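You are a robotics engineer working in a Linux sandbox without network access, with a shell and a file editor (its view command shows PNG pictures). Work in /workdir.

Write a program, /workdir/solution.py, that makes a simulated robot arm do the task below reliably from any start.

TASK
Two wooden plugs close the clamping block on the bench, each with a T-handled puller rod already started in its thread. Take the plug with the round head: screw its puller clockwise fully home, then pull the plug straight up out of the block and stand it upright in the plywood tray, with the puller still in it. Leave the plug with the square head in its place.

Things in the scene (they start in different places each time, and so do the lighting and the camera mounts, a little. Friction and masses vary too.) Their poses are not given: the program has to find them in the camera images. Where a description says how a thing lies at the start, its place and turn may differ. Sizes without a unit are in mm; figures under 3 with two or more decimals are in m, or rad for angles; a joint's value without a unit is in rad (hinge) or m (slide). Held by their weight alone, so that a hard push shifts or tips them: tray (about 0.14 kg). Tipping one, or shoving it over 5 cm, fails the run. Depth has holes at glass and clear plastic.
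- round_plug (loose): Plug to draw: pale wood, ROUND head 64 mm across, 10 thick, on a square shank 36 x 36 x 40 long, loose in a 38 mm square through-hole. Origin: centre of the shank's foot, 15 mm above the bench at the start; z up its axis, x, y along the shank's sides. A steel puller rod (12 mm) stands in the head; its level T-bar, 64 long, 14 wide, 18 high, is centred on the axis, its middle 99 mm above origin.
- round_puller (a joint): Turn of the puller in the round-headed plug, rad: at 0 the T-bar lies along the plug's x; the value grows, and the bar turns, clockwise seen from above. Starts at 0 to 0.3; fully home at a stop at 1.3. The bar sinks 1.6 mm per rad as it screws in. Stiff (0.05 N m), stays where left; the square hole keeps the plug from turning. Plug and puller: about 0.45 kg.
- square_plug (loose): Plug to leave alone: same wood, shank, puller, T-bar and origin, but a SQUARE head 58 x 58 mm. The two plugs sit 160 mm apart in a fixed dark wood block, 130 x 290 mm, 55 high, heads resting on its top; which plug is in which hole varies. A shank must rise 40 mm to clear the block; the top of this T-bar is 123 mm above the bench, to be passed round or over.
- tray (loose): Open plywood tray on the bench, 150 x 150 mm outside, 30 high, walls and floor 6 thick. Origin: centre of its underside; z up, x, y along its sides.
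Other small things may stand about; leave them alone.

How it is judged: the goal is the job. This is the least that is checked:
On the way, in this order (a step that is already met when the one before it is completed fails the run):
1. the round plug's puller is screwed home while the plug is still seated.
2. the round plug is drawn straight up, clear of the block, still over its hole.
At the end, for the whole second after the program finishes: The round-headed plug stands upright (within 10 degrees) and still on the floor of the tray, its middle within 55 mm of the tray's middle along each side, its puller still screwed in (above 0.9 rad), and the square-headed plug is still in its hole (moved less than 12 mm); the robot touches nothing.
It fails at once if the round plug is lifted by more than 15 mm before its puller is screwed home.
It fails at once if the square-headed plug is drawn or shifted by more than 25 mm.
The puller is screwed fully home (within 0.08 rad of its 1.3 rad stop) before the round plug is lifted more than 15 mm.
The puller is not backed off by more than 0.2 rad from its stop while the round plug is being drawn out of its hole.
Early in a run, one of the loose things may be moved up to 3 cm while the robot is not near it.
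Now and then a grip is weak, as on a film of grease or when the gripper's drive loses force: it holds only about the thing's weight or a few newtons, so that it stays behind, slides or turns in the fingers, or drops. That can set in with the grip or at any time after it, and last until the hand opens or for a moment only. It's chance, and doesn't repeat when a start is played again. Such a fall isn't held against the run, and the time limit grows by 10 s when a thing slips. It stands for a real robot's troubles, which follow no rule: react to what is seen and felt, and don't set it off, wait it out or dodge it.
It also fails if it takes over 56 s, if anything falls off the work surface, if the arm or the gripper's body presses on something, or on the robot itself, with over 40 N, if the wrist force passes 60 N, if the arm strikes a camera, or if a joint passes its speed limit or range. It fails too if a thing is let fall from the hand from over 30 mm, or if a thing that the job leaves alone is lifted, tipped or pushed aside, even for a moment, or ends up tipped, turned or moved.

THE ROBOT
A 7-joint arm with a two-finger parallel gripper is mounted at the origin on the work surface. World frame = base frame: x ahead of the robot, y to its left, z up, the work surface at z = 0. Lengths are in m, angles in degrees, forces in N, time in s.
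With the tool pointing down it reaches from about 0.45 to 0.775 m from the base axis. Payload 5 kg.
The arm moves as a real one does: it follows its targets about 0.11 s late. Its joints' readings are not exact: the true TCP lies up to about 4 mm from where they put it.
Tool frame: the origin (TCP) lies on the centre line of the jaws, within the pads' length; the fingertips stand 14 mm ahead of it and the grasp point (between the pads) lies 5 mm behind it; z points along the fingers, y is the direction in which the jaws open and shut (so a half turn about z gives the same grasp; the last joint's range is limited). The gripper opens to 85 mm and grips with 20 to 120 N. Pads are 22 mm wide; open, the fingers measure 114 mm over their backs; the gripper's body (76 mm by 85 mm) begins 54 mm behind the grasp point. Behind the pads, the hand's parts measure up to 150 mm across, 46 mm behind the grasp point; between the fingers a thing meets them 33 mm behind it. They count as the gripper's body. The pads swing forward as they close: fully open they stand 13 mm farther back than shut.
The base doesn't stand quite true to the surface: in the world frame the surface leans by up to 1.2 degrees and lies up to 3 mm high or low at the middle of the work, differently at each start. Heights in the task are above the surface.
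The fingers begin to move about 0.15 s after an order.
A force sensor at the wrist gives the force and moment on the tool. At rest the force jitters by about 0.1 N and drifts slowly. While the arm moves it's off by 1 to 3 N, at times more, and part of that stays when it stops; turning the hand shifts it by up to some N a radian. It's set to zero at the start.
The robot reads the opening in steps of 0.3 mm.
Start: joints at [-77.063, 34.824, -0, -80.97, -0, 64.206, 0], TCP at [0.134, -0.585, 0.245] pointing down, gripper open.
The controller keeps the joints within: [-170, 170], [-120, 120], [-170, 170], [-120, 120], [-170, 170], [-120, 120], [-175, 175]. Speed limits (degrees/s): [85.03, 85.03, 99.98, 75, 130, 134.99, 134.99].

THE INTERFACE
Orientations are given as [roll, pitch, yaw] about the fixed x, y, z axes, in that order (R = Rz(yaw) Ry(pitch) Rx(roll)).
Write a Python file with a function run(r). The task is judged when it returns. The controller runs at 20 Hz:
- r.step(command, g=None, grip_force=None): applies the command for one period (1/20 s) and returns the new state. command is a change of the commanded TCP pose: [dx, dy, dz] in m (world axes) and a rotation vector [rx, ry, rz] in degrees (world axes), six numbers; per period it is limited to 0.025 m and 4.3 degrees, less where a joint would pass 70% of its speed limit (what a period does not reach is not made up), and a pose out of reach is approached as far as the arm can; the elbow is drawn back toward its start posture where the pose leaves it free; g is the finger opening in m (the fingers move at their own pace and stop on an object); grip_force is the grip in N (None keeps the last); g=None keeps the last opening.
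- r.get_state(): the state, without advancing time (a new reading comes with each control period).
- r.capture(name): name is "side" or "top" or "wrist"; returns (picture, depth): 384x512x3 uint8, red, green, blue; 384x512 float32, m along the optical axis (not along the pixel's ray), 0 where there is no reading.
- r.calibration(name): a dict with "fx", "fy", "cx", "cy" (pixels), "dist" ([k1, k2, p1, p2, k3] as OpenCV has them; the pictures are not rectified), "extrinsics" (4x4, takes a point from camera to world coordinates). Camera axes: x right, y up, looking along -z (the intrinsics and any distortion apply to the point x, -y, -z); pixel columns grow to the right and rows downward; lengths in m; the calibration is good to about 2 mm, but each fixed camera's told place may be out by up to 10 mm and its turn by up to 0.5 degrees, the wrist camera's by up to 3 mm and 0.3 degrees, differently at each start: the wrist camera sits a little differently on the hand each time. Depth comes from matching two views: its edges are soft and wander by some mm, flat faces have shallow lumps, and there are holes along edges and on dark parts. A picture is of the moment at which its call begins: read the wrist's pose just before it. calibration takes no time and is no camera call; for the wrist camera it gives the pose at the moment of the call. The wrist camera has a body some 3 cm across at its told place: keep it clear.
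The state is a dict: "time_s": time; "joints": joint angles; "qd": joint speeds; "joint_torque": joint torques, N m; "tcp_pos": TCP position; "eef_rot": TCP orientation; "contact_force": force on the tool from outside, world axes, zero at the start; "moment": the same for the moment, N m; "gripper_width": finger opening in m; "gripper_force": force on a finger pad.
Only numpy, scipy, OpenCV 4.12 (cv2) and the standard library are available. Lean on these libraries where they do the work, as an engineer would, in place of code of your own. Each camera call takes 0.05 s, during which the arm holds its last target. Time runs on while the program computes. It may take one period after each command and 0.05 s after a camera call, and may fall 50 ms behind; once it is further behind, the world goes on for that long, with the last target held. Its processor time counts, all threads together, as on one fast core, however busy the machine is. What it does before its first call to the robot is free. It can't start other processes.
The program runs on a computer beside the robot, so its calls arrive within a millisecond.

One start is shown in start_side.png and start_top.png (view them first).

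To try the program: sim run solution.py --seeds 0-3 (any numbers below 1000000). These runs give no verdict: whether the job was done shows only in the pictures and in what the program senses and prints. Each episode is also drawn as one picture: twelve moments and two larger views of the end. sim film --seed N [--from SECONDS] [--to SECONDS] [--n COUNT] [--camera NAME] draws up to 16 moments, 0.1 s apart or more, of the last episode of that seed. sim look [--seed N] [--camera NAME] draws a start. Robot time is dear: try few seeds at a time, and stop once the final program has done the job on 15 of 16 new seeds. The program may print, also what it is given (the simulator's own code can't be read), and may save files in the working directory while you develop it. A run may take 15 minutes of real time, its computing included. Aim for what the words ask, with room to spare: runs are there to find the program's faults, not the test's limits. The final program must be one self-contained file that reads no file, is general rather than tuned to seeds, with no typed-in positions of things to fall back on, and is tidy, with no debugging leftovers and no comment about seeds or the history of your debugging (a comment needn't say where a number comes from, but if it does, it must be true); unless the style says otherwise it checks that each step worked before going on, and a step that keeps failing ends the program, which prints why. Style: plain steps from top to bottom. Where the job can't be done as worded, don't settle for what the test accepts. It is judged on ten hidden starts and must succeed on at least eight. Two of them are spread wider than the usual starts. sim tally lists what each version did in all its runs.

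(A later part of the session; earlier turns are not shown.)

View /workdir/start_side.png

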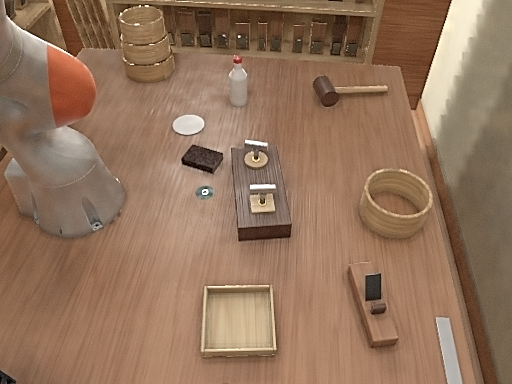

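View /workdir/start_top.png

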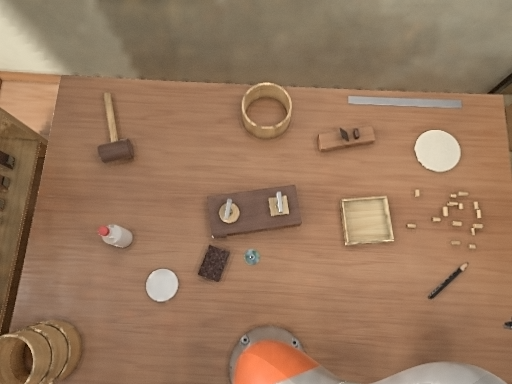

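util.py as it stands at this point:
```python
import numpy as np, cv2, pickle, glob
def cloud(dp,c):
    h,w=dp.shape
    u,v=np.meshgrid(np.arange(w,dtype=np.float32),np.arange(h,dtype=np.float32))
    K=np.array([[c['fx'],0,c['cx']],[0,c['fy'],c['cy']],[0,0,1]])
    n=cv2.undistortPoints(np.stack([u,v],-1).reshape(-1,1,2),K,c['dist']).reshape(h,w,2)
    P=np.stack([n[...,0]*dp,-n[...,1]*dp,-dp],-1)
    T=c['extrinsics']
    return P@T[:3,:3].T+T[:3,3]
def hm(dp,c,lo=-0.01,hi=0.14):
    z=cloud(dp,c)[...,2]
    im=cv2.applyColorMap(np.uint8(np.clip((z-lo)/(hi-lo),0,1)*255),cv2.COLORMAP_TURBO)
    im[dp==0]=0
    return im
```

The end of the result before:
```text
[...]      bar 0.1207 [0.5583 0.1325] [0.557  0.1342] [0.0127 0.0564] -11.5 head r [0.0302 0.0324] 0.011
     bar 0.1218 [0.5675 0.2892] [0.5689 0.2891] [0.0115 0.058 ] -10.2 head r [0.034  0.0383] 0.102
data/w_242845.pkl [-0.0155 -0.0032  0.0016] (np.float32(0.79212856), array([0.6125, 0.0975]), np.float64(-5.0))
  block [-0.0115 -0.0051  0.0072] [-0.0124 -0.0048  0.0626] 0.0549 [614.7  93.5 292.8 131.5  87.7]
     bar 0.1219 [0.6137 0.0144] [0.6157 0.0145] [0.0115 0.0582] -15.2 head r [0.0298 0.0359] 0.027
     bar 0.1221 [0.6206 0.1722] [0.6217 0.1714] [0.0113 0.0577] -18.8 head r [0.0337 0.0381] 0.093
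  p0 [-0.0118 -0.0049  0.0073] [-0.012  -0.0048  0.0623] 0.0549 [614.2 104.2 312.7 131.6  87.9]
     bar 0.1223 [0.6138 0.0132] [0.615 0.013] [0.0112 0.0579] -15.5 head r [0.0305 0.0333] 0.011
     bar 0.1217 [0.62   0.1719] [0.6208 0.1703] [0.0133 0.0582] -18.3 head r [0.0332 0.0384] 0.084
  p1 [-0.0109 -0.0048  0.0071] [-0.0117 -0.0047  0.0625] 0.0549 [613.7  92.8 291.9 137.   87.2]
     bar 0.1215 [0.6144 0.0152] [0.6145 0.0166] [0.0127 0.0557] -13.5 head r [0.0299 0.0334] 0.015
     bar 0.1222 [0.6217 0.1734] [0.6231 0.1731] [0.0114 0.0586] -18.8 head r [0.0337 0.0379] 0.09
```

```bash
cd /workdir; cat > solution.py <<'E'
"""Screw the round plug's puller home, draw the plug and stand it in the tray.

Lengths are in m, angles in degrees. A "height" is measured above the bench.
"""
from collections import namedtuple

import cv2
import numpy as np
from scipy import ndimage
from scipy.spatial.transform import Rotation

cv2.setNumThreads(1)

# The things
BLOCK_HALF = (0.065, 0.145)
BLOCK_TOP = 0.055
HOLE_OFFSET = 0.080
SHANK = 0.040
HEAD_THICK = 0.010
BAR_TOP = 0.108                     # above the plug's foot
BAR_WIDTH = 0.014
SEATED_FOOT = 0.015
HOME_TURN = np.degrees(1.3)
SINK_PER_DEGREE = np.radians(0.0016)
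TRAY_WALL = 0.072                   # from the tray's middle to a wall's middle
TRAY_RIM = 0.030
TRAY_FLOOR = 0.006

# The robot
DT = 0.05
REACH = (0.43, 0.775)
JAWS_OPEN = 0.050
SOFT_GRIP, FIRM_GRIP = 20, 90
GRASP_DEPTH = 0.017                 # of the TCP below the bar's top
FOOT_BELOW_TCP = BAR_TOP - GRASP_DEPTH
CLEARANCE = 0.012                   # under the carried plug
TRIES = 4

# The height map
MAP_CORNER = np.array([0.15, -0.70])
MAP_SHAPE = (170, 280)
CELL = 0.005

Pose = namedtuple("Pose", "pos yaw")


class Failed(Exception):
    """A step that cannot be made to work."""


class Slipped(Exception):
    """The plug did not go with the hand; it has to be grasped anew."""


def turn(yaw):
    """The 2 x 2 matrix whose columns are the axes of a frame turned by yaw."""
    c, s = np.cos(np.radians(yaw)), np.sin(np.radians(yaw))
    return np.array([[c, -s], [s, c]])


def bearing(v):
    return np.degrees(np.arctan2(v[1], v[0]))


def nearest_half_turn(yaw, to):
    return to + (yaw - to + 90) % 180 - 90


def ease(u):
    return u * u * (3 - 2 * u)


# ---------------------------------------------------------------- seeing

class Camera:
    def __init__(self, r, name):
        self.r, self.name = r, name
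        c = r.calibration(name)
        matrix = np.array([[c["fx"], 0, c["cx"]], [0, c["fy"], c["cy"]], [0, 0, 1]])
        pixels = np.dstack(np.meshgrid(np.arange(512.0), np.arange(384.0))).reshape(-1, 1, 2)
        xy = cv2.undistortPoints(pixels, matrix, np.array(c["dist"]))[:, 0]
        self.rays = np.c_[xy[:, 0], -xy[:, 1], -np.ones(len(xy))]

    def points(self):
        """Take a picture and return its depth readings as world points."""
        pose = np.array(self.r.calibration(self.name)["extrinsics"])
        depth = self.r.capture(self.name)[1].ravel()
        seen = depth > 0
        return (self.rays[seen] * depth[seen, None]) @ pose[:3, :3].T + pose[:3, 3]


class Bench:
    """The plane of the work surface, fitted to the points of one picture."""

    def __init__(self, points):
        p = points[::7]
        p = p[(abs(p[:, 2]) < 0.035) & (np.hypot(p[:, 0], p[:, 1]) < 1.0)]
        if len(p) < 500:
            raise Failed("the bench is not to be seen")
        terms = np.c_[p[:, :2], np.ones(len(p))]
        plane = np.array([0, 0, np.median(p[:, 2])])
        for tolerance in (0.02, 0.01, 0.006, 0.004):
            near = abs(terms @ plane - p[:, 2]) < tolerance
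            plane = np.linalg.lstsq(terms[near], p[near, 2], rcond=None)[0]
        self.slope, self.level = plane[:2], plane[2]
        self.lean = Rotation.from_rotvec([plane[1], -plane[0], 0])
        self.up = self.lean.apply([0, 0, 1])

    def height(self, p):
        return p[..., 2] - p[..., :2] @ self.slope - self.level

    def at(self, xy, height):
        return np.r_[xy[:2], xy[:2] @ self.slope + self.level + height]


def cell_of(xy):
    ij = np.floor((xy[..., :2] - MAP_CORNER) / CELL).astype(int)
    return np.clip(ij, 0, np.array(MAP_SHAPE) - 1)


def height_map(points, bench, ceiling):
    """Mean height in each cell of the points below the ceiling, and which cells were seen."""
    heights = bench.height(points)
    keep = (heights > -0.03) & (heights < ceiling)
    index = np.ravel_multi_index(cell_of(points[keep]).T, MAP_SHAPE)
    total, count = (cv2.GaussianBlur(np.bincount(index, w, np.prod(MAP_SHAPE)).reshape(MAP_SHAPE), (3, 3), 0.7)
                    for w in (heights[keep], np.ones(len(index))))
    return np.float32(total / (count + 1e-9)), count > 0


def match_shape(heights, shape, radius, yaws, near=None):
    """Best fit of shape(x, y) -> height to a height map: its pose and a score up to 1."""
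    n = round(radius / CELL)
    grid = np.dstack(np.mgrid[-n:n + 1, -n:n + 1]) * CELL
    first = np.zeros(2, int)
    if near is not None:
        first, last = cell_of(near[:2] - radius - 0.07), cell_of(near[:2] + radius + 0.07)
        heights = heights[first[0]:last[0] + 1, first[1]:last[1] + 1]
    fits = []
    for yaw in yaws:
        local = abs(grid @ turn(yaw))
        template = np.float32(shape(local[..., 0], local[..., 1]))
        misfit, _, (j, i), _ = cv2.minMaxLoc(cv2.matchTemplate(heights, template, cv2.TM_SQDIFF))
        middle = MAP_CORNER + (first + (i, j) + n + 0.5) * CELL
        fits.append((Pose(middle, yaw), 1 - misfit / np.sum(template ** 2)))
    return max(fits, key=lambda fit: fit[1])


def find_block(heights):
    def shape(x, y):
        return BLOCK_TOP * ((x < BLOCK_HALF[0]) & (y < BLOCK_HALF[1]))
    pose, score = match_shape(np.minimum(heights, 0.07), shape, 0.165, range(-90, 90, 5))
    return pose if score > 0.5 else None


def find_tray(heights, near=None):
    def shape(x, y):  # the thin walls come out lower and wider than they are
        out = np.maximum(x, y) - TRAY_WALL
        return TRAY_FLOOR * (out < 0) + TRAY_RIM / 2 * np.exp(-(out / 0.008) ** 2)
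    tall = ndimage.binary_dilation(heights > TRAY_RIM + 0.010, iterations=3)
    pose, score = match_shape(heights * ~tall, shape, 0.11, range(-45, 45, 5), near)
    return pose if score > 0.35 else None


def find_bar(points, bench, near, radius, top):
    """Middle of the top face and direction of a level T-bar whose top is at about the given height."""
    p = points[np.hypot(*(points[:, :2] - near[:2]).T) < radius]
    p = p[abs(bench.height(p) - top) < 0.010]
    cells = tuple(cell_of(p).T)
    filled = np.zeros(MAP_SHAPE, bool)
    filled[cells] = True
    labels, count = ndimage.label(filled, np.ones((3, 3)))
    bars = []
    for label in range(1, count + 1):
        face = p[labels[cells] == label]
        level = np.median(face[:, 2])
        face = face[abs(face[:, 2] - level) < 0.003, :2]
        if len(face) < 100:
            continue
        axes = np.linalg.eigh(np.cov(face.T))[1]
        low, high = np.percentile(face @ axes, [2, 98], axis=0)
        width, length = high - low
        if 0.007 < width < 0.019 and 0.050 < length < 0.070:
            bars.append(Pose(np.r_[axes @ (low + high) / 2, level], bearing(axes[:, 1])))
    return min(bars, key=lambda bar: np.linalg.norm(bar.pos[:2] - near[:2]), default=None)


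def squareness(points, bench, bar, block_yaw):
    """How much of a square head's corners is filled under this bar: 0 for round, 1 for square."""
    local = abs((points[:, :2] - bar.pos[:2]) @ turn(block_yaw))
    corners = (local.max(axis=1) < 0.029) & (np.hypot(*local.T) > 0.035)
    above_block = bench.height(points[corners]) - BLOCK_TOP
    head = np.sum(abs(above_block - HEAD_THICK) < HEAD_THICK / 2)
    block = np.sum(abs(above_block) < HEAD_THICK / 2)
    return (head + 1) / (head + block + 2)


def find_plugs(points, bench, block):
    """The round plug's bar, the square plug's bar, and the direction of the block's short side."""
    holes = [block.pos + turn(block.yaw) @ (0, side * HOLE_OFFSET) for side in (-1, 1)]
    bars = [find_bar(points, bench, hole, 0.065, SEATED_FOOT + BAR_TOP) for hole in holes]
    if not all(bars):
        return None
    block_yaw = bearing(bars[1].pos - bars[0].pos) - 90
    first, second = (squareness(points, bench, bar, block_yaw) for bar in bars)
    print(f"head corners filled: {first:.2f} and {second:.2f}")
    if abs(first - second) < 0.25:
        return None
    return (bars[0], bars[1], block_yaw) if first < second else (bars[1], bars[0], block_yaw)


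def look_for(what, find):
    for _ in range(TRIES):
        found = find()
        if found:
            return found
    raise Failed(f"cannot find {what}")


# ---------------------------------------------------------------- moving

class Arm:
    """Keeps the commanded pose; the tool always points square at the bench."""

    def __init__(self, r):
        self.r = r
        self.state = r.get_state()
        self.pos = np.array(self.state["tcp_pos"])
        self.rot = self.measured_rot()
        self.yaw = self.state["eef_rot"][2]
        self.lean = Rotation.identity()
        self.zero = np.zeros(6)

    def measured_rot(self):
        return Rotation.from_euler("xyz", self.state["eef_rot"], degrees=True)

    def wrench(self):
        return np.r_[self.state["contact_force"], self.state["moment"]] - self.zero

    def step(self, pos=None, yaw=None, **grip):
        pos = self.pos if pos is None else pos
        self.yaw = self.yaw if yaw is None else yaw
        rot = self.lean * Rotation.from_euler("xyz", [180, 0, self.yaw], degrees=True)
        self.state = self.r.step(np.r_[pos - self.pos, (rot * self.rot.inv()).as_rotvec(degrees=True)], **grip)
        self.pos, self.rot = pos, rot

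    def hold(self, seconds):
        for _ in range(round(seconds / DT)):
            self.step()

    def tare(self):
        readings = []
        for _ in range(3):
            self.step()
            readings.append(self.wrench())
        self.zero += np.mean(readings, axis=0)

    def give_way(self, press=None):
        """A small move that eases the sideways force and, if asked, keeps a light downward press."""
        force = self.wrench()[:3]
        force[2] = 0 if press is None else force[2] - press
        return np.clip(1.5e-5 * (force - np.clip(force, -1, 1)), -0.0005, 0.0005)

    def move(self, goal, yaw=None, speed=0.25):
        """Move through free space, swinging round the base, and come to rest."""
        yaw = self.yaw if yaw is None else yaw
        for _ in range(TRIES):
            start, end = (np.array([np.hypot(*p[:2]), bearing(p), p[2], y])
                          for p, y in ((self.pos, self.yaw), (goal, yaw)))
            seconds = max(np.linalg.norm(goal - self.pos) / speed, abs(yaw - self.yaw) / 50, 0.5)
            for u in np.linspace(0, 1, round(seconds / DT) + 1)[1:]:
                radius, swing, z, y = start + (end - start) * ease(u)
                self.step(np.r_[turn(swing) @ (radius, 0), z], y)
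            self.hold(0.3)
            if (np.linalg.norm(self.state["tcp_pos"] - goal) < 0.002
                    and (self.rot * self.measured_rot().inv()).magnitude() < 0.01):
                return
            self.hold(0.3)
            self.pos, self.rot = np.array(self.state["tcp_pos"]), self.measured_rot()
            self.yaw += (self.state["eef_rot"][2] - self.yaw + 180) % 360 - 180
        raise Failed(f"the arm cannot reach {goal.round(3)}")

    def open(self):
        for _ in range(30):
            self.step(g=JAWS_OPEN, grip_force=SOFT_GRIP)
            if self.state["gripper_width"] > JAWS_OPEN - 0.004:
                return
        raise Failed("the gripper does not open")

    def on_bar(self):
        return abs(self.state["gripper_width"] - BAR_WIDTH) < 0.003


# ---------------------------------------------------------------- the steps

def grasp(arm, bench, bar):
    """Come down on the bar and close on it, letting the hand centre itself."""
    arm.move(bar.pos - GRASP_DEPTH * bench.up, nearest_half_turn(bar.yaw, arm.yaw), speed=0.07)
    arm.tare()
    for _ in range(40):
        arm.step(arm.pos + arm.give_way(), g=0, grip_force=SOFT_GRIP)
        if arm.state["gripper_width"] < BAR_WIDTH + 0.002:
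            break
    for force in np.linspace(SOFT_GRIP, FIRM_GRIP, 10):
        arm.step(arm.pos + arm.give_way(press=0), grip_force=force)
    if not arm.on_bar():
        raise Slipped("the fingers did not close on the bar")


def screw_home(arm, bench, block_yaw):
    """Turn clockwise until the stop is felt where it should be, then take the strain off."""
    home = nearest_half_turn(block_yaw - HOME_TURN, arm.yaw - HOME_TURN / 2)
    while arm.wrench()[5] < 0.5:
        if arm.yaw < home - 12 or np.linalg.norm(arm.wrench()[:3]) > 35:
            raise Slipped("the bar did not turn with the hand")
        step = np.clip((arm.yaw - home) / 8, 0.3, 1.5)
        arm.step(arm.pos - step * SINK_PER_DEGREE * bench.up + arm.give_way(press=3), arm.yaw - step)
    for _ in range(30):
        arm.step(arm.pos + arm.give_way(press=3), arm.yaw + np.clip(0.3 * (arm.wrench()[5] - 0.05), 0, 0.2))
        if arm.wrench()[5] < 0.12:
            break
    print(f"stop felt with the bar {HOME_TURN + home - arm.yaw:.1f} degrees round from the block's side")
    if arm.yaw > home + 1 or not arm.on_bar():
        raise Slipped("the puller stopped short of home")


def held_bar(arm, wrist):
    """How far the held bar's top is above the TCP and its tilt, or None if it is not in the fingers."""
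    state = arm.r.get_state()
    axes = Rotation.from_euler("xyz", state["eef_rot"], degrees=True).as_matrix()
    p = (wrist.points() - state["tcp_pos"]) @ axes
    p = p[(abs(p[:, 1]) < 0.004) & (abs(p[:, 0] - 0.012) < 0.016) & (abs(p[:, 2]) < 0.03)]
    if len(p) < 50:
        return None
    dx, dz, x, z = cv2.fitLine(np.float32(p[:, ::2]), cv2.DIST_L1, 0, 1e-4, 1e-3).ravel()
    return x * dz / dx - z, np.degrees(np.arctan(dz / dx))


def draw(arm, bench, wrist, rise):
    start = bench.height(arm.pos)
    for u in np.linspace(0, 1, 30):
        arm.step(arm.pos + (start + rise * ease(u) - bench.height(arm.pos)) * bench.up + arm.give_way())
        if np.linalg.norm(arm.wrench()[:3]) > 35:
            raise Slipped("the plug jams")
    arm.hold(0.2)


def run(r):
    top, wrist, arm = Camera(r, "top"), Camera(r, "wrist"), Arm(r)
    points = top.points()
    bench = Bench(points)
    heights, _ = height_map(points, bench, 0.2)
    block, tray = find_block(heights), find_tray(heights)
    arm.move(bench.at(block.pos, 0.22), block.yaw, speed=0.3)
    points = wrist.points()
    bench = Bench(points)
    arm.lean = bench.lean
    bar, other, block_yaw = find_plugs(points, bench, block)
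    arm.step(g=JAWS_OPEN)
    arm.move(bar.pos + 0.04 * bench.up, nearest_half_turn(bar.yaw, bearing(bar.pos) + 20))
    bar = find_bar(wrist.points(), bench, bar.pos, 0.06, bench.height(bar.pos))
    print(bar, block_yaw, arm.state["time_s"])
    grasp(arm, bench, bar)
    print(held_bar(arm, wrist), arm.state["time_s"])
    screw_home(arm, bench, block_yaw)
    print(held_bar(arm, wrist), arm.state["time_s"])
    draw(arm, bench, wrist, SHANK + CLEARANCE)
    print(held_bar(arm, wrist), arm.state["time_s"])
    arm.move(bench.at(tray.pos, bench.height(arm.pos)), speed=0.15)
    print(held_bar(arm, wrist), arm.state["time_s"])
    points = wrist.points()
    bench = Bench(points)
    print(tray, find_tray(height_map(points, bench, 0.04)[0], tray.pos))
    arm.move(bench.at(tray.pos, FOOT_BELOW_TCP + TRAY_FLOOR + 0.006), speed=0.08)
    arm.tare()
    for _ in range(40):
        arm.step(arm.pos - 0.0005 * bench.up)
        if arm.wrench()[2] > 3:
            break
    arm.hold(0.4)
    arm.open()
    arm.move(arm.pos + 0.06 * bench.up, speed=0.1)
    bar = find_bar(wrist.points(), bench, arm.pos, 0.06, BAR_TOP + TRAY_FLOOR)
    print(bar, bench.height(bar.pos))
E
cat > wrap.txt <<'E'

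import pickle as _pk, traceback as _tb
_run=run
class _R:
    def __init__(s,r): s.r=r; s.log=[]; s.caps=[]
    def get_state(s): return s.r.get_state()
    def calibration(s,n): return s.r.calibration(n)
    def capture(s,n):
        c=s.r.calibration(n); st=s.r.get_state(); o=s.r.capture(n); s.caps.append((n,o[0],o[1],c,st)); return o
    def step(s,c,**k):
        st=s.r.step(c,**k); s.log.append((np.array(c),k,st)); return st
def run(r):
    w=_R(r); k=int(abs(r.calibration('top')['extrinsics'][0][3])*1e6); print('key',k)
    try: _run(w)
    except Exception: print(_tb.format_exc())
    finally: _pk.dump((w.log,w.caps),open('data/l_%d.pkl'%k,'wb'))
E
cat > lg.py <<'E'
import pickle,sys,numpy as np
np.set_printoptions(suppress=True,linewidth=200)
log,caps=pickle.load(open('data/l_%s.pkl'%sys.argv[1],'rb'))
a,b=float(sys.argv[2]),float(sys.argv[3]); n=int(sys.argv[4]) if len(sys.argv)>4 else 1
for c,k,s in log[::n]:
    if a<=s['time_s']<=b: print('%.2f'%s['time_s'],(s['tcp_pos']*1000).round(1),'%.1f'%s['eef_rot'][2],'F',s['contact_force'].round(1),'M',s['moment'].round(2),'w %.1f g %.0f'%(s['gripper_width']*1000,s['gripper_force']))
E
cat solution.py wrap.txt > test.py; sim run test.py --seeds 3; python3 lg.py 230324 5 30 2
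```

```text
seed 3: ran (21.21 s, 0.06 s of it while the program computed)
  peaks (forces smoothed over 0.04 s; joint_speed as a share of its limit): {'wrist_N': 34.73, 'joint_speed': 0.49}
  printed:
    key 230324
    head corners filled: 0.06 and 0.63
    Pose(pos=array([0.46176827, 0.12631672, 0.12120122]), yaw=np.float64(-168.384612676465)) 21.927446237310292 5.2083
    (np.float32(0.01739725), np.float32(0.16176869)) 7.4083
    stop felt with the bar 78.3 degrees round from the block's side
    (np.float32(0.01739643), np.float32(0.3158755)) 11.6083
    (np.float32(0.017272303), np.float32(0.1318855)) 13.3583
    (np.float32(0.017318686), np.float32(0.18550688)) 16.0083
    Pose(pos=array([ 0.5275, -0.2175]), yaw=10) Pose(pos=array([ 0.5425, -0.2175]), yaw=10)
    Pose(pos=array([ 0.52735623, -0.21714975,  0.11027993]), yaw=np.float64(123.13271275513019)) 0.11165889430574968
seed 3 drawn, picture: /workdir/pics/film_10_3.png
1 run
5.01 [460.1 128.1 161.6] 12.9 F [-0.3 -1.4 -1.3] M [-0.08  0.02 -0.  ] w 49.9 g 0
5.11 [460.5 127.2 160.7] 12.8 F [-0.6 -0.4 -0.2] M [-0.01  0.02 -0.  ] w 49.9 g 0
5.21 [460.6 127.  160.6] 12.7 F [-0.7 -0.1 -0.3] M [-0.    0.02 -0.  ] w 49.9 g 0
5.36 [460.7 127.1 160.3] 12.7 F [-0.5 -0.   0.7] M [-0.01  0.02 -0.  ] w 49.9 g 0
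5.46 [460.8 127.1 157.6] 12.7 F [-0.7  0.1  0.8] M [-0.01  0.03  0.  ] w 49.9 g 0
5.56 [461.  127.  151.3] 12.6 F [-0.1 -0.3  0.1] M [-0.01  0.03 -0.01] w 49.9 g 0
5.66 [461.2 126.9 142.3] 12.4 F [-0.8 -0.1  0.6] M [-0.    0.03  0.  ] w 49.9 g 0
5.76 [461.4 126.7 132.1] 12.2 F [-0.6  0.   0.4] M [-0.01  0.02  0.  ] w 49.9 g 0
5.86 [461.7 126.7 122. ] 12.0 F [-0.9 -0.1 -0.4] M [-0.01  0.03  0.  ] w 49.9 g 0
5.96 [461.8 126.5 113.2] 11.8 F [-0.5  0.  -0.6] M [-0.01  0.03 -0.  ] w 49.9 g 0
6.06 [462.  126.5 107. ] 11.7 F [-1.1 -0.4 -0.7] M [-0.01  0.03 -0.  ] w 49.9 g 0
6.16 [462.  126.5 104.6] 11.6 F [-0.7 -0.2 -0.6] M [-0.    0.03  0.  ] w 49.9 g 0
6.26 [462.1 126.4 104.2] 11.6 F [-0.7  0.1 -0. ] M [-0.01  0.02  0.  ] w 49.9 g 0
6.36 [462.1 126.4 104.2] 11.6 F [-0.7 -0.  -0.1] M [-0.01  0.02 -0.  ] w 49.9 g 0
6.46 [462.1 126.4 104.2] 11.6 F [-0.7  0.  -0. ] M [-0.01  0.03 -0.  ] w 49.9 g 0
6.56 [462.1 126.4 104.2] 11.6 F [-0.7 -0.  -0. ] M [-0.01  0.03  0.  ] w 49.9 g 0
6.66 [462.1 126.4 104.2] 11.6 F [-0.8  0.1  0. ] M [-0.01  0.03 -0.  ] w 49.9 g 0
6.76 [462.1 126.4 104.2] 11.6 F [-0.7  0.1 -0.1] M [-0.    0.03 -0.  ] w 36.7 g 0
6.86 [462.1 126.5 104.2] 11.6 F [-0.7  0.1 -0. ] M [-0.01  0.02 -0.  ] w 21.8 g 0
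6.96 [462.1 126.4 104.3] 11.6 F [-1.4  0.   2.6] M [-0.07  0.14 -0.01] w 13.5 g 27
7.06 [462.1 126.4 104.3] 11.6 F [-1.3  0.1  2.5] M [-0.02  0.14 -0.01] w 13.5 g 38
7.16 [462.1 126.4 104.3] 11.6 F [-1.3  0.   2.4] M [-0.02  0.13 -0.01] w 13.2 g 52
7.26 [462.1 126.4 104.3] 11.6 F [-1.3  0.   2.1] M [-0.02  0.13 -0.01] w 12.9 g 66
7.36 [462.1 126.4 104.4] 11.6 F [-1.4  0.1  2.2] M [-0.03  0.13 -0.01] w 12.9 g 81
7.51 [462.1 126.4 104.4] 11.6 F [-1.   0.1  1.6] M [-0.02  0.09  0.04] w 12.6 g 89
7.61 [462.2 126.4 104.4] 9.8 F [-1.1 -0.2  4.3] M [-0.07  0.05  0.05] w 12.6 g 89
7.71 [462.2 126.3 104.4] 7.0 F [-0.7 -1.9  4.2] M [-0.38 -0.01  0.05] w 12.6 g 89
7.81 [462.2 126.2 104.3] 4.0 F [-0.9 -3.7  4.8] M [-0.59 -0.03  0.05] w 12.6 g 89
7.91 [462.2 126.2 104.2] 1.0 F [-0.8 -3.5  4.8] M [-0.73 -0.05  0.04] w 12.6 g 89
8.01 [462.2 126.1 104.1] -2.0 F [-0.4 -3.9  4.3] M [-0.81 -0.07  0.05] w 12.6 g 89
8.11 [462.2 126.  104.1] -5.0 F [-0.1 -4.3  4.7] M [-0.87 -0.08  0.04] w 12.6 g 89
8.21 [462.2 125.9 104. ] -8.0 F [-1.  -4.6  3.9] M [-0.9  -0.05  0.04] w 12.6 g 89
8.31 [462.2 125.8 103.9] -11.0 F [-0.7 -4.4  5. ] M [-0.93 -0.02  0.04] w 12.6 g 89
8.41 [462.2 125.7 103.9] -14.0 F [-0.7 -5.   4.7] M [-0.94  0.01  0.05] w 12.6 g 89
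8.51 [462.2 125.5 103.8] -17.0 F [-0.3 -4.3  4.3] M [-0.89  0.01  0.05] w 12.6 g 89
8.61 [462.1 125.5 103.7] -20.0 F [-0.6 -4.   4. ] M [-0.85  0.04  0.05] w 12.6 g 89
8.71 [462.2 125.3 103.6] -23.0 F [-0.7 -3.9  4. ] M [-0.82  0.06  0.05] w 12.6 g 89
8.81 [462.2 125.3 103.6] -26.0 F [-1.2 -4.1  4.7] M [-0.81  0.09  0.05] w 12.6 g 89
8.91 [462.2 125.2 103.5] -29.0 F [-0.9 -4.1  4.1] M [-0.8   0.1   0.04] w 12.6 g 89
9.01 [462.2 125.1 103.4] -32.0 F [-0.8 -3.9  4.2] M [-0.77  0.12  0.05] w 12.6 g 89
9.11 [462.1 125.1 103.3] -35.0 F [-1.1 -3.7  4.6] M [-0.78  0.21  0.05] w 12.6 g 89
9.21 [462.1 125.  103.2] -38.0 F [-2.1 -3.7  5.5] M [-0.81  0.3   0.05] w 12.6 g 89
9.31 [462.  124.9 103.1] -41.0 F [-2.8 -4.3  5.2] M [-0.8   0.37  0.05] w 12.6 g 89
9.41 [462.  124.8 103.1] -43.6 F [-2.8 -3.7  4.2] M [-0.77  0.39  0.05] w 12.6 g 89
9.51 [461.9 124.7 103.1] -45.7 F [-2.1 -3.5  3.8] M [-0.68  0.38  0.04] w 12.6 g 89
9.61 [461.9 124.6 103. ] -47.3 F [-2.7 -3.   3.8] M [-0.61  0.4   0.05] w 12.6 g 89
9.71 [461.9 124.6 103. ] -48.5 F [-2.7 -2.7  3.5] M [-0.54  0.42  0.04] w 12.6 g 89
9.81 [461.9 124.5 102.9] -49.5 F [-2.5 -2.3  3.4] M [-0.46  0.41  0.05] w 12.6 g 89
9.91 [461.9 124.5 102.9] -50.2 F [-2.2 -2.3  3.5] M [-0.47  0.37  0.05] w 12.6 g 89
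10.01 [461.8 124.5 102.9] -50.8 F [-2.  -2.1  2.5] M [-0.43  0.3   0.05] w 12.6 g 89
10.11 [461.8 124.5 102.9] -51.4 F [-2.1 -1.5  2.3] M [-0.35  0.3   0.05] w 12.6 g 89
10.21 [461.8 124.5 102.9] -52.0 F [-2.1 -1.6  2.5] M [-0.33  0.32  0.05] w 12.6 g 89
10.31 [461.8 124.4 102.9] -52.6 F [-2.3 -2.4  2.8] M [-0.44  0.32  0.05] w 12.6 g 89
10.41 [461.8 124.4 102.9] -53.2 F [-2.2 -1.6  2.2] M [-0.31  0.34  0.05] w 12.6 g 89
10.51 [461.8 124.4 102.9] -53.8 F [-2.4 -1.2  2.4] M [-0.27  0.33  0.05] w 12.6 g 89
10.61 [461.8 124.4 102.8] -54.4 F [-2.2 -1.4  2.1] M [-0.26  0.33  0.05] w 12.6 g 89
10.71 [461.7 124.3 102.8] -55.0 F [-2.4 -2.2  3.5] M [-0.5   0.46  0.18] w 12.6 g 89
10.81 [461.6 124.2 102.8] -55.6 F [-3.4 -3.5  5.5] M [-0.83  0.61  0.24] w 12.6 g 89
10.91 [461.6 124.1 102.8] -56.2 F [-3.8 -5.3  7. ] M [-1.15  0.71  0.29] w 12.6 g 89
11.01 [461.5 124.  102.8] -56.8 F [-3.2 -5.   5.2] M [-1.14  0.61  0.42] w 12.6 g 89
11.11 [461.5 123.9 102.9] -57.4 F [-2.6 -4.   2.5] M [-0.9   0.43  0.73] w 12.6 g 89
11.21 [461.4 123.9 102.8] -57.4 F [-1.9 -2.7  1.4] M [-0.63  0.33  0.69] w 12.6 g 89
11.31 [461.5 123.8 102.9] -57.1 F [-1.8 -2.1  1. ] M [-0.5   0.31  0.49] w 12.6 g 89
11.41 [461.5 123.8 102.9] -56.8 F [-1.7 -1.9  1.3] M [-0.45  0.3   0.31] w 12.6 g 89
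11.51 [461.5 123.8 102.8] -56.6 F [-2.  -1.8  1.5] M [-0.42  0.31  0.19] w 12.6 g 89
11.61 [461.5 123.7 102.8] -56.4 F [-2.  -1.7  1.9] M [-0.36  0.32  0.12] w 12.6 g 89
11.76 [461.4 123.7 102.8] -56.4 F [-2.  -1.5  1.6] M [-0.31  0.3   0.09] w 12.6 g 89
11.86 [461.4 123.7 103. ] -56.3 F [-0.1 -0.2 -7.5] M [-0.1  -0.02  0.13] w 12.6 g 88
11.96 [461.3 123.7 104.4] -56.3 F [ 0.2 -0.3 -7.5] M [-0.19 -0.07  0.12] w 12.6 g 88
12.06 [461.3 123.7 106.9] -56.3 F [-0.  -0.6 -7.2] M [-0.19 -0.06  0.11] w 12.6 g 88
12.16 [461.2 123.7 110.5] -56.4 F [ 0.1 -0.4 -6.9] M [-0.11 -0.03  0.1 ] w 12.6 g 88
12.26 [461.1 123.7 114.8] -56.3 F [-0.2 -0.2 -6. ] M [-0.16 -0.01  0.09] w 12.6 g 88
12.36 [461.  123.6 119.6] -56.3 F [ 0.1 -0.1 -6.6] M [-0.09  0.01  0.08] w 12.6 g 88
12.46 [460.9 123.6 124.8] -56.4 F [-0.1 -0.2 -6.6] M [-0.08  0.03  0.08] w 12.6 g 88
12.56 [460.8 123.6 130.1] -56.3 F [ 0.3 -0.  -5.9] M [-0.06  0.04  0.05] w 12.6 g 88
12.66 [460.8 123.6 135.4] -56.3 F [-0.3 -0.1 -5.4] M [-0.05  0.06  0.04] w 12.6 g 88
12.76 [460.7 123.5 140.4] -56.4 F [-0.2 -0.4 -5.6] M [-0.09  0.05  0.01] w 12.6 g 88
12.86 [460.6 123.5 145. ] -56.4 F [-0.3  0.2 -5.3] M [-0.02 -0.   -0.  ] w 12.6 g 88
12.96 [460.5 123.5 148.9] -56.4 F [ 0.3  0.2 -5. ] M [-0.01  0.    0.  ] w 12.6 g 88
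13.06 [460.5 123.5 151.9] -56.3 F [-0.1 -0.  -4.9] M [-0.01  0.01 -0.01] w 12.6 g 88
13.16 [460.4 123.4 153.8] -56.4 F [-0.1  0.1 -5. ] M [-0.01  0.01 -0.  ] w 12.6 g 88
13.26 [460.5 123.4 154.6] -56.3 F [-0.3 -0.  -5.3] M [-0.02  0.01 -0.  ] w 12.6 g 88
13.36 [460.4 123.4 154.7] -56.4 F [-0.1  0.1 -5.2] M [-0.02  0.01 -0.  ] w 12.6 g 88
13.51 [460.5 123.3 154.6] -56.3 F [-0.3  0.7 -5.4] M [ 0.02  0.03 -0.  ] w 12.6 g 88
13.61 [461.6 121.5 154.6] -56.3 F [-0.7  0.7 -5.9] M [ 0.06  0.05 -0.  ] w 12.6 g 88
13.71 [464.3 117.1 154.7] -56.3 F [-0.8  0.8 -5.3] M [ 0.05  0.05 -0.  ] w 12.6 g 88
13.81 [468.5 109.9 154.6] -56.3 F [-1.   0.2 -4.8] M [0.05 0.03 0.  ] w 12.6 g 88
13.91 [473.9 100.2 154.6] -56.3 F [ 0.   0.7 -5.5] M [ 0.05  0.04 -0.  ] w 12.6 g 88
14.01 [480.2  88.1 154.6] -56.3 F [-1.   0.7 -4.8] M [0.04 0.02 0.  ] w 12.6 g 88
14.11 [487.1  73.9 154.5] -56.3 F [-1.3  1.3 -5.2] M [ 0.04  0.01 -0.  ] w 12.6 g 88
14.21 [494.3  57.7 154.5] -56.3 F [-0.8  0.4 -5.3] M [ 0.03  0.01 -0.  ] w 12.6 g 88
14.31 [501.5  39.5 154.5] -56.3 F [ 0.6  1.1 -5.3] M [ 0.03 -0.    0.  ] w 12.6 g 88
14.41 [508.3  19.9 154.4] -56.3 F [ 0.2  0.6 -5. ] M [ 0.02 -0.   -0.  ] w 12.6 g 88
14.51 [514.6  -1.1 154.3] -56.3 F [-0.4  1.1 -5.3] M [ 0.01 -0.01 -0.  ] w 12.6 g 88
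14.61 [520.2 -23.  154.3] -56.3 F [-0.  -0.7 -5.1] M [ 0.   -0.01 -0.  ] w 12.6 g 88
14.71 [524.8 -45.7 154.2] -56.3 F [-0.3  0.4 -5. ] M [-0.01 -0.01  0.  ] w 12.6 g 88
14.81 [528.5 -68.5 154.2] -56.3 F [ 0.5 -0.1 -4.8] M [-0.02 -0.02  0.  ] w 12.6 g 88
14.91 [530.9 -91.2 154.1] -56.4 F [-0.2 -0.6 -5.5] M [-0.02 -0.01 -0.  ] w 12.6 g 88
15.01 [ 532.5 -113.3  154. ] -56.4 F [-0.5 -0.9 -5.5] M [-0.05 -0.01 -0.  ] w 12.6 g 88
15.11 [ 533.  -134.4  154. ] -56.4 F [ 0.6  0.3 -4.3] M [-0.05 -0.01 -0.  ] w 12.6 g 88
15.21 [ 532.9 -154.   154. ] -56.4 F [-0.8 -0.1 -5.1] M [-0.07  0.   -0.  ] w 12.6 g 88
15.31 [ 532.1 -171.7  153.9] -56.4 F [-0.6 -0.7 -5.2] M [-0.08  0.    0.  ] w 12.6 g 88
15.41 [ 530.9 -187.   153.9] -56.4 F [ 0.3  0.3 -5.4] M [-0.09  0.01 -0.01] w 12.6 g 88
15.51 [ 529.7 -199.6  153.9] -56.4 F [ 0.5 -0.6 -5.3] M [-0.1   0.01 -0.01] w 12.6 g 88
15.61 [ 528.5 -209.1  153.8] -56.4 F [ 0.  -0.7 -5.6] M [-0.11  0.03 -0.  ] w 12.6 g 88
15.71 [ 527.7 -215.   153.8] -56.4 F [ 0.3 -1.1 -5.2] M [-0.12  0.03 -0.01] w 12.6 g 88
15.81 [ 527.4 -217.2  153.8] -56.4 F [ 0.  -0.4 -5.3] M [-0.06  0.01  0.01] w 12.6 g 88
15.91 [ 527.4 -217.4  153.8] -56.4 F [ 0.1  0.1 -5.2] M [-0.02  0.01 -0.  ] w 12.6 g 88
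16.01 [ 527.4 -217.4  153.8] -56.3 F [ 0.2  0.1 -5.1] M [-0.02  0.01 -0.  ] w 12.6 g 88
16.21 [ 527.4 -217.5  153.4] -56.4 F [ 0.2  0.  -3.9] M [-0.02  0.02  0.  ] w 12.6 g 88
16.31 [ 527.5 -217.5  149.7] -56.4 F [ 0.  -0.  -3.4] M [-0.01  0.01  0.  ] w 12.6 g 88
16.41 [ 527.5 -217.5  141.3] -56.4 F [-1.1 -0.3 -4.3] M [-0.01  0.02 -0.  ] w 12.6 g 88
16.51 [ 527.4 -217.5  130.2] -56.4 F [-1.  -0.2 -4.9] M [-0.01  0.02  0.  ] w 12.6 g 88
16.61 [ 527.4 -217.4  118.6] -56.3 F [-0.3  0.  -5. ] M [-0.02  0.01 -0.  ] w 12.6 g 88
16.71 [ 527.3 -217.4  108.8] -56.3 F [-0.  -0.6 -5.6] M [-0.03  0.01 -0.  ] w 12.6 g 88
16.81 [ 527.2 -217.4  103. ] -56.4 F [-0.3  0.2 -6.9] M [-0.03  0.02 -0.  ] w 12.6 g 88
16.91 [ 527.2 -217.4  101.5] -56.4 F [-0.1  0.3 -5.5] M [-0.02  0.01 -0.  ] w 12.6 g 88
17.01 [ 527.3 -217.4  101.5] -56.3 F [-0.1  0.1 -5. ] M [-0.02  0.01 -0.  ] w 12.6 g 88
17.11 [ 527.4 -217.4  101.5] -56.4 F [-0.   0.2 -5.1] M [-0.02  0.01 -0.01] w 12.6 g 88
17.21 [ 527.3 -217.4  101.4] -56.4 F [-0.1  0.1 -5.1] M [-0.03  0.01 -0.  ] w 12.6 g 88
17.31 [ 527.4 -217.4  101.2] -56.3 F [ 0.   0.1 -5. ] M [-0.02  0.01  0.  ] w 12.6 g 88
17.41 [ 527.4 -217.4  100.4] -56.3 F [-0.1  0.  -5.1] M [-0.02  0.01 -0.01] w 12.6 g 88
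17.51 [ 527.4 -217.4   99.4] -56.3 F [-0.1  0.1 -5.3] M [-0.02  0.01  0.  ] w 12.6 g 88
17.61 [ 527.4 -217.4   98.4] -56.4 F [-0.2  0.3 -5. ] M [-0.01  0.02 -0.  ] w 12.6 g 88
17.71 [ 527.4 -217.4   97.4] -56.4 F [ 0.2  0.3 -5. ] M [-0.02  0.01  0.  ] w 12.6 g 88
17.81 [ 527.5 -217.4   96.4] -56.3 F [-0.1  0.3 -5.1] M [-0.02  0.01 -0.  ] w 12.6 g 88
17.91 [ 527.5 -217.4   95.5] -56.4 F [-0.3  0.2 -5.3] M [-0.01  0.01  0.01] w 12.6 g 88
18.01 [ 527.5 -217.3   94.5] -56.3 F [ 0.   0.  -5.1] M [-0.02  0.01 -0.  ] w 12.6 g 88
18.11 [ 527.5 -217.4   93.5] -56.4 F [-0.7  0.1 -2.7] M [ 0.02  0.08 -0.  ] w 12.6 g 88
18.21 [ 527.8 -217.5   93.1] -56.4 F [-5.8  1.8 28.9] M [0.43 1.25 0.04] w 12.6 g 93
18.31 [ 527.9 -217.6   93. ] -56.4 F [-7.3  2.2 33.8] M [0.56 1.57 0.05] w 12.6 g 94
18.41 [ 528.  -217.6   93. ] -56.4 F [-7.5  2.2 33.9] M [0.58 1.59 0.04] w 12.6 g 94
18.51 [ 528.  -217.6   93. ] -56.4 F [-7.5  2.3 33.8] M [0.58 1.6  0.05] w 12.6 g 94
18.61 [ 528.  -217.6   93. ] -56.4 F [-7.5  2.2 33.8] M [0.58 1.6  0.05] w 12.6 g 94
18.71 [ 528.  -217.6   93. ] -56.4 F [-7.5  2.3 33.8] M [0.57 1.6  0.04] w 12.6 g 94
18.81 [ 527.7 -217.5   92.2] -56.4 F [-0.2  0.1 -0.3] M [-0.    0.02 -0.  ] w 26.1 g 0
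18.91 [ 527.7 -217.4   92.1] -56.4 F [0.1 0.  0. ] M [-0.01  0.01  0.01] w 41.0 g 0
19.01 [ 527.7 -217.5   92.1] -56.4 F [-0.   0.  -0.5] M [-0.01  0.02  0.  ] w 49.9 g 0
19.11 [ 527.5 -217.4   94.3] -56.4 F [-0.2  0.1 -1.7] M [-0.01  0.02  0.  ] w 49.9 g 0
19.21 [ 527.3 -217.5  102.5] -56.3 F [ 0.4  0.  -1.2] M [-0.01  0.02 -0.01] w 49.9 g 0
19.31 [ 527.2 -217.5  115.3] -56.4 F [ 0.3 -0.4 -1. ] M [-0.    0.02 -0.  ] w 49.9 g 0
19.41 [ 526.9 -217.7  129.8] -56.4 F [-0.  -0.6  0.2] M [-0.01  0.02  0.  ] w 49.9 g 0
19.51 [ 526.7 -217.7  142.4] -56.3 F [ 0.5 -0.6  0.5] M [-0.    0.02 -0.  ] w 49.9 g 0
19.61 [ 526.6 -217.8  150.1] -56.3 F [-0.1  0.2  1.5] M [-0.01  0.02 -0.  ] w 49.9 g 0
19.71 [ 526.5 -217.8  151.9] -56.4 F [-0.1  0.   0.1] M [-0.01  0.02  0.  ] w 49.9 g 0
19.81 [ 526.4 -217.8  152.1] -56.4 F [-0.  0. -0.] M [-0.    0.02  0.  ] w 49.9 g 0
```

View /workdir/pics/film_10_3.png

```bash
cd /workdir; cat > cp.py <<'E'
from util import *
import sys
log,caps=pickle.load(open('data/l_%s.pkl'%sys.argv[1],'rb'))
print([(i,c[0],round(c[4]['time_s'],2)) for i,c in enumerate(caps)])
cs=[caps[int(i)] for i in sys.argv[2:]]
if cs: cv2.imwrite('a.png',np.vstack([np.hstack([c[1][...,::-1] for c in cs]),np.hstack([hm(c[2],c[3],-0.01,0.18) for c in cs])]))
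E
python3 cp.py 230324 3 5 7 8
```

View /workdir/a.png

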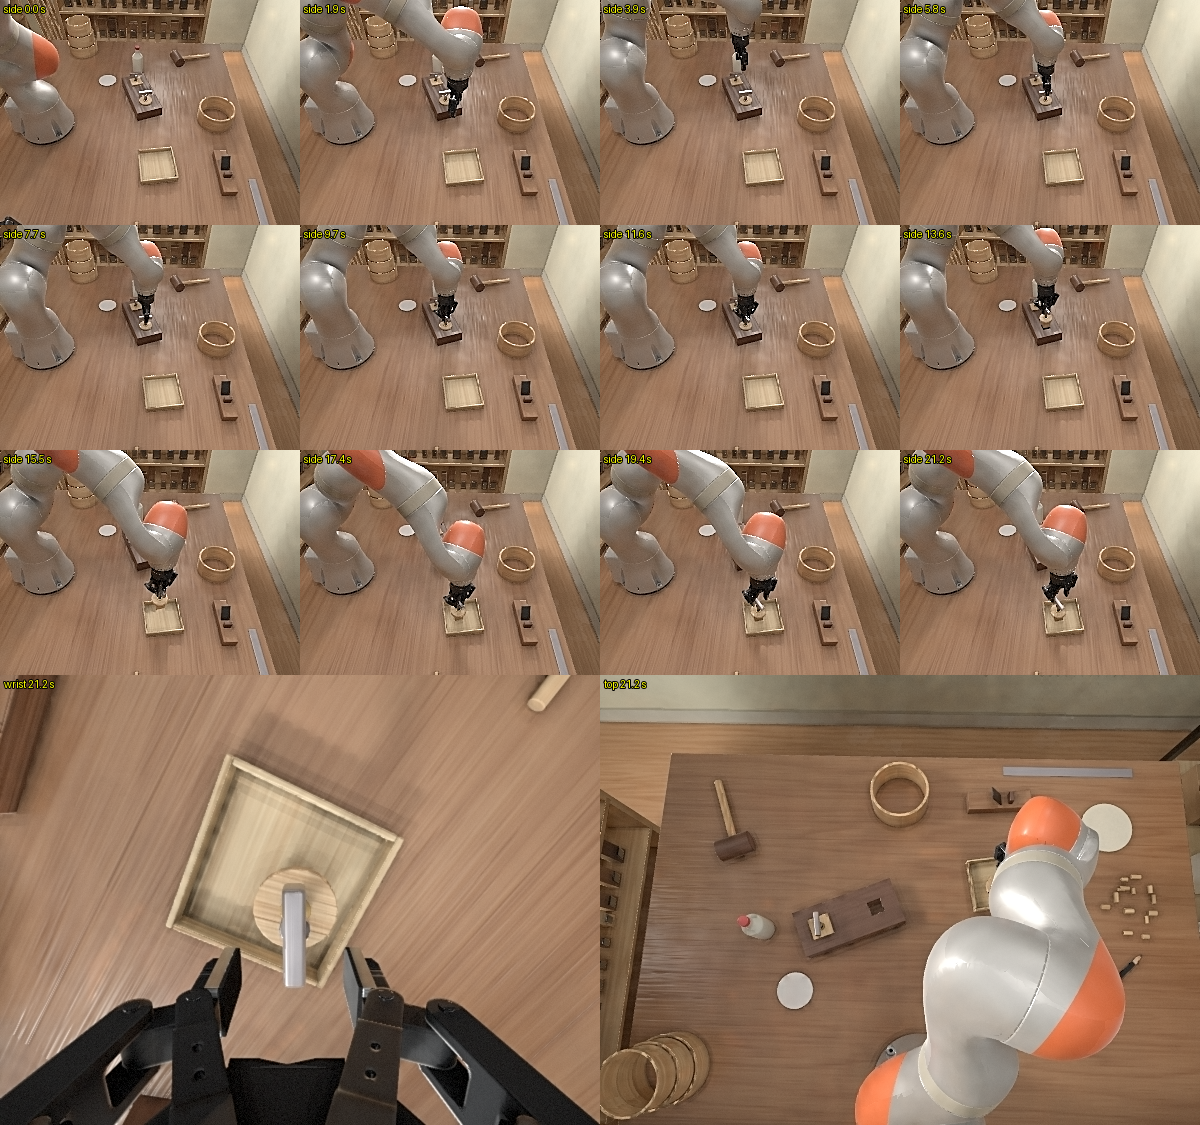

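```text
[(0, 'top', 0.0), (1, 'wrist', 4.31), (2, 'wrist', 5.21), (3, 'wrist', 7.41), (4, 'wrist', 11.61), (5, 'wrist', 13.36), (6, 'wrist', 16.01), (7, 'wrist', 16.06), (8, 'wrist', 19.86)]
```

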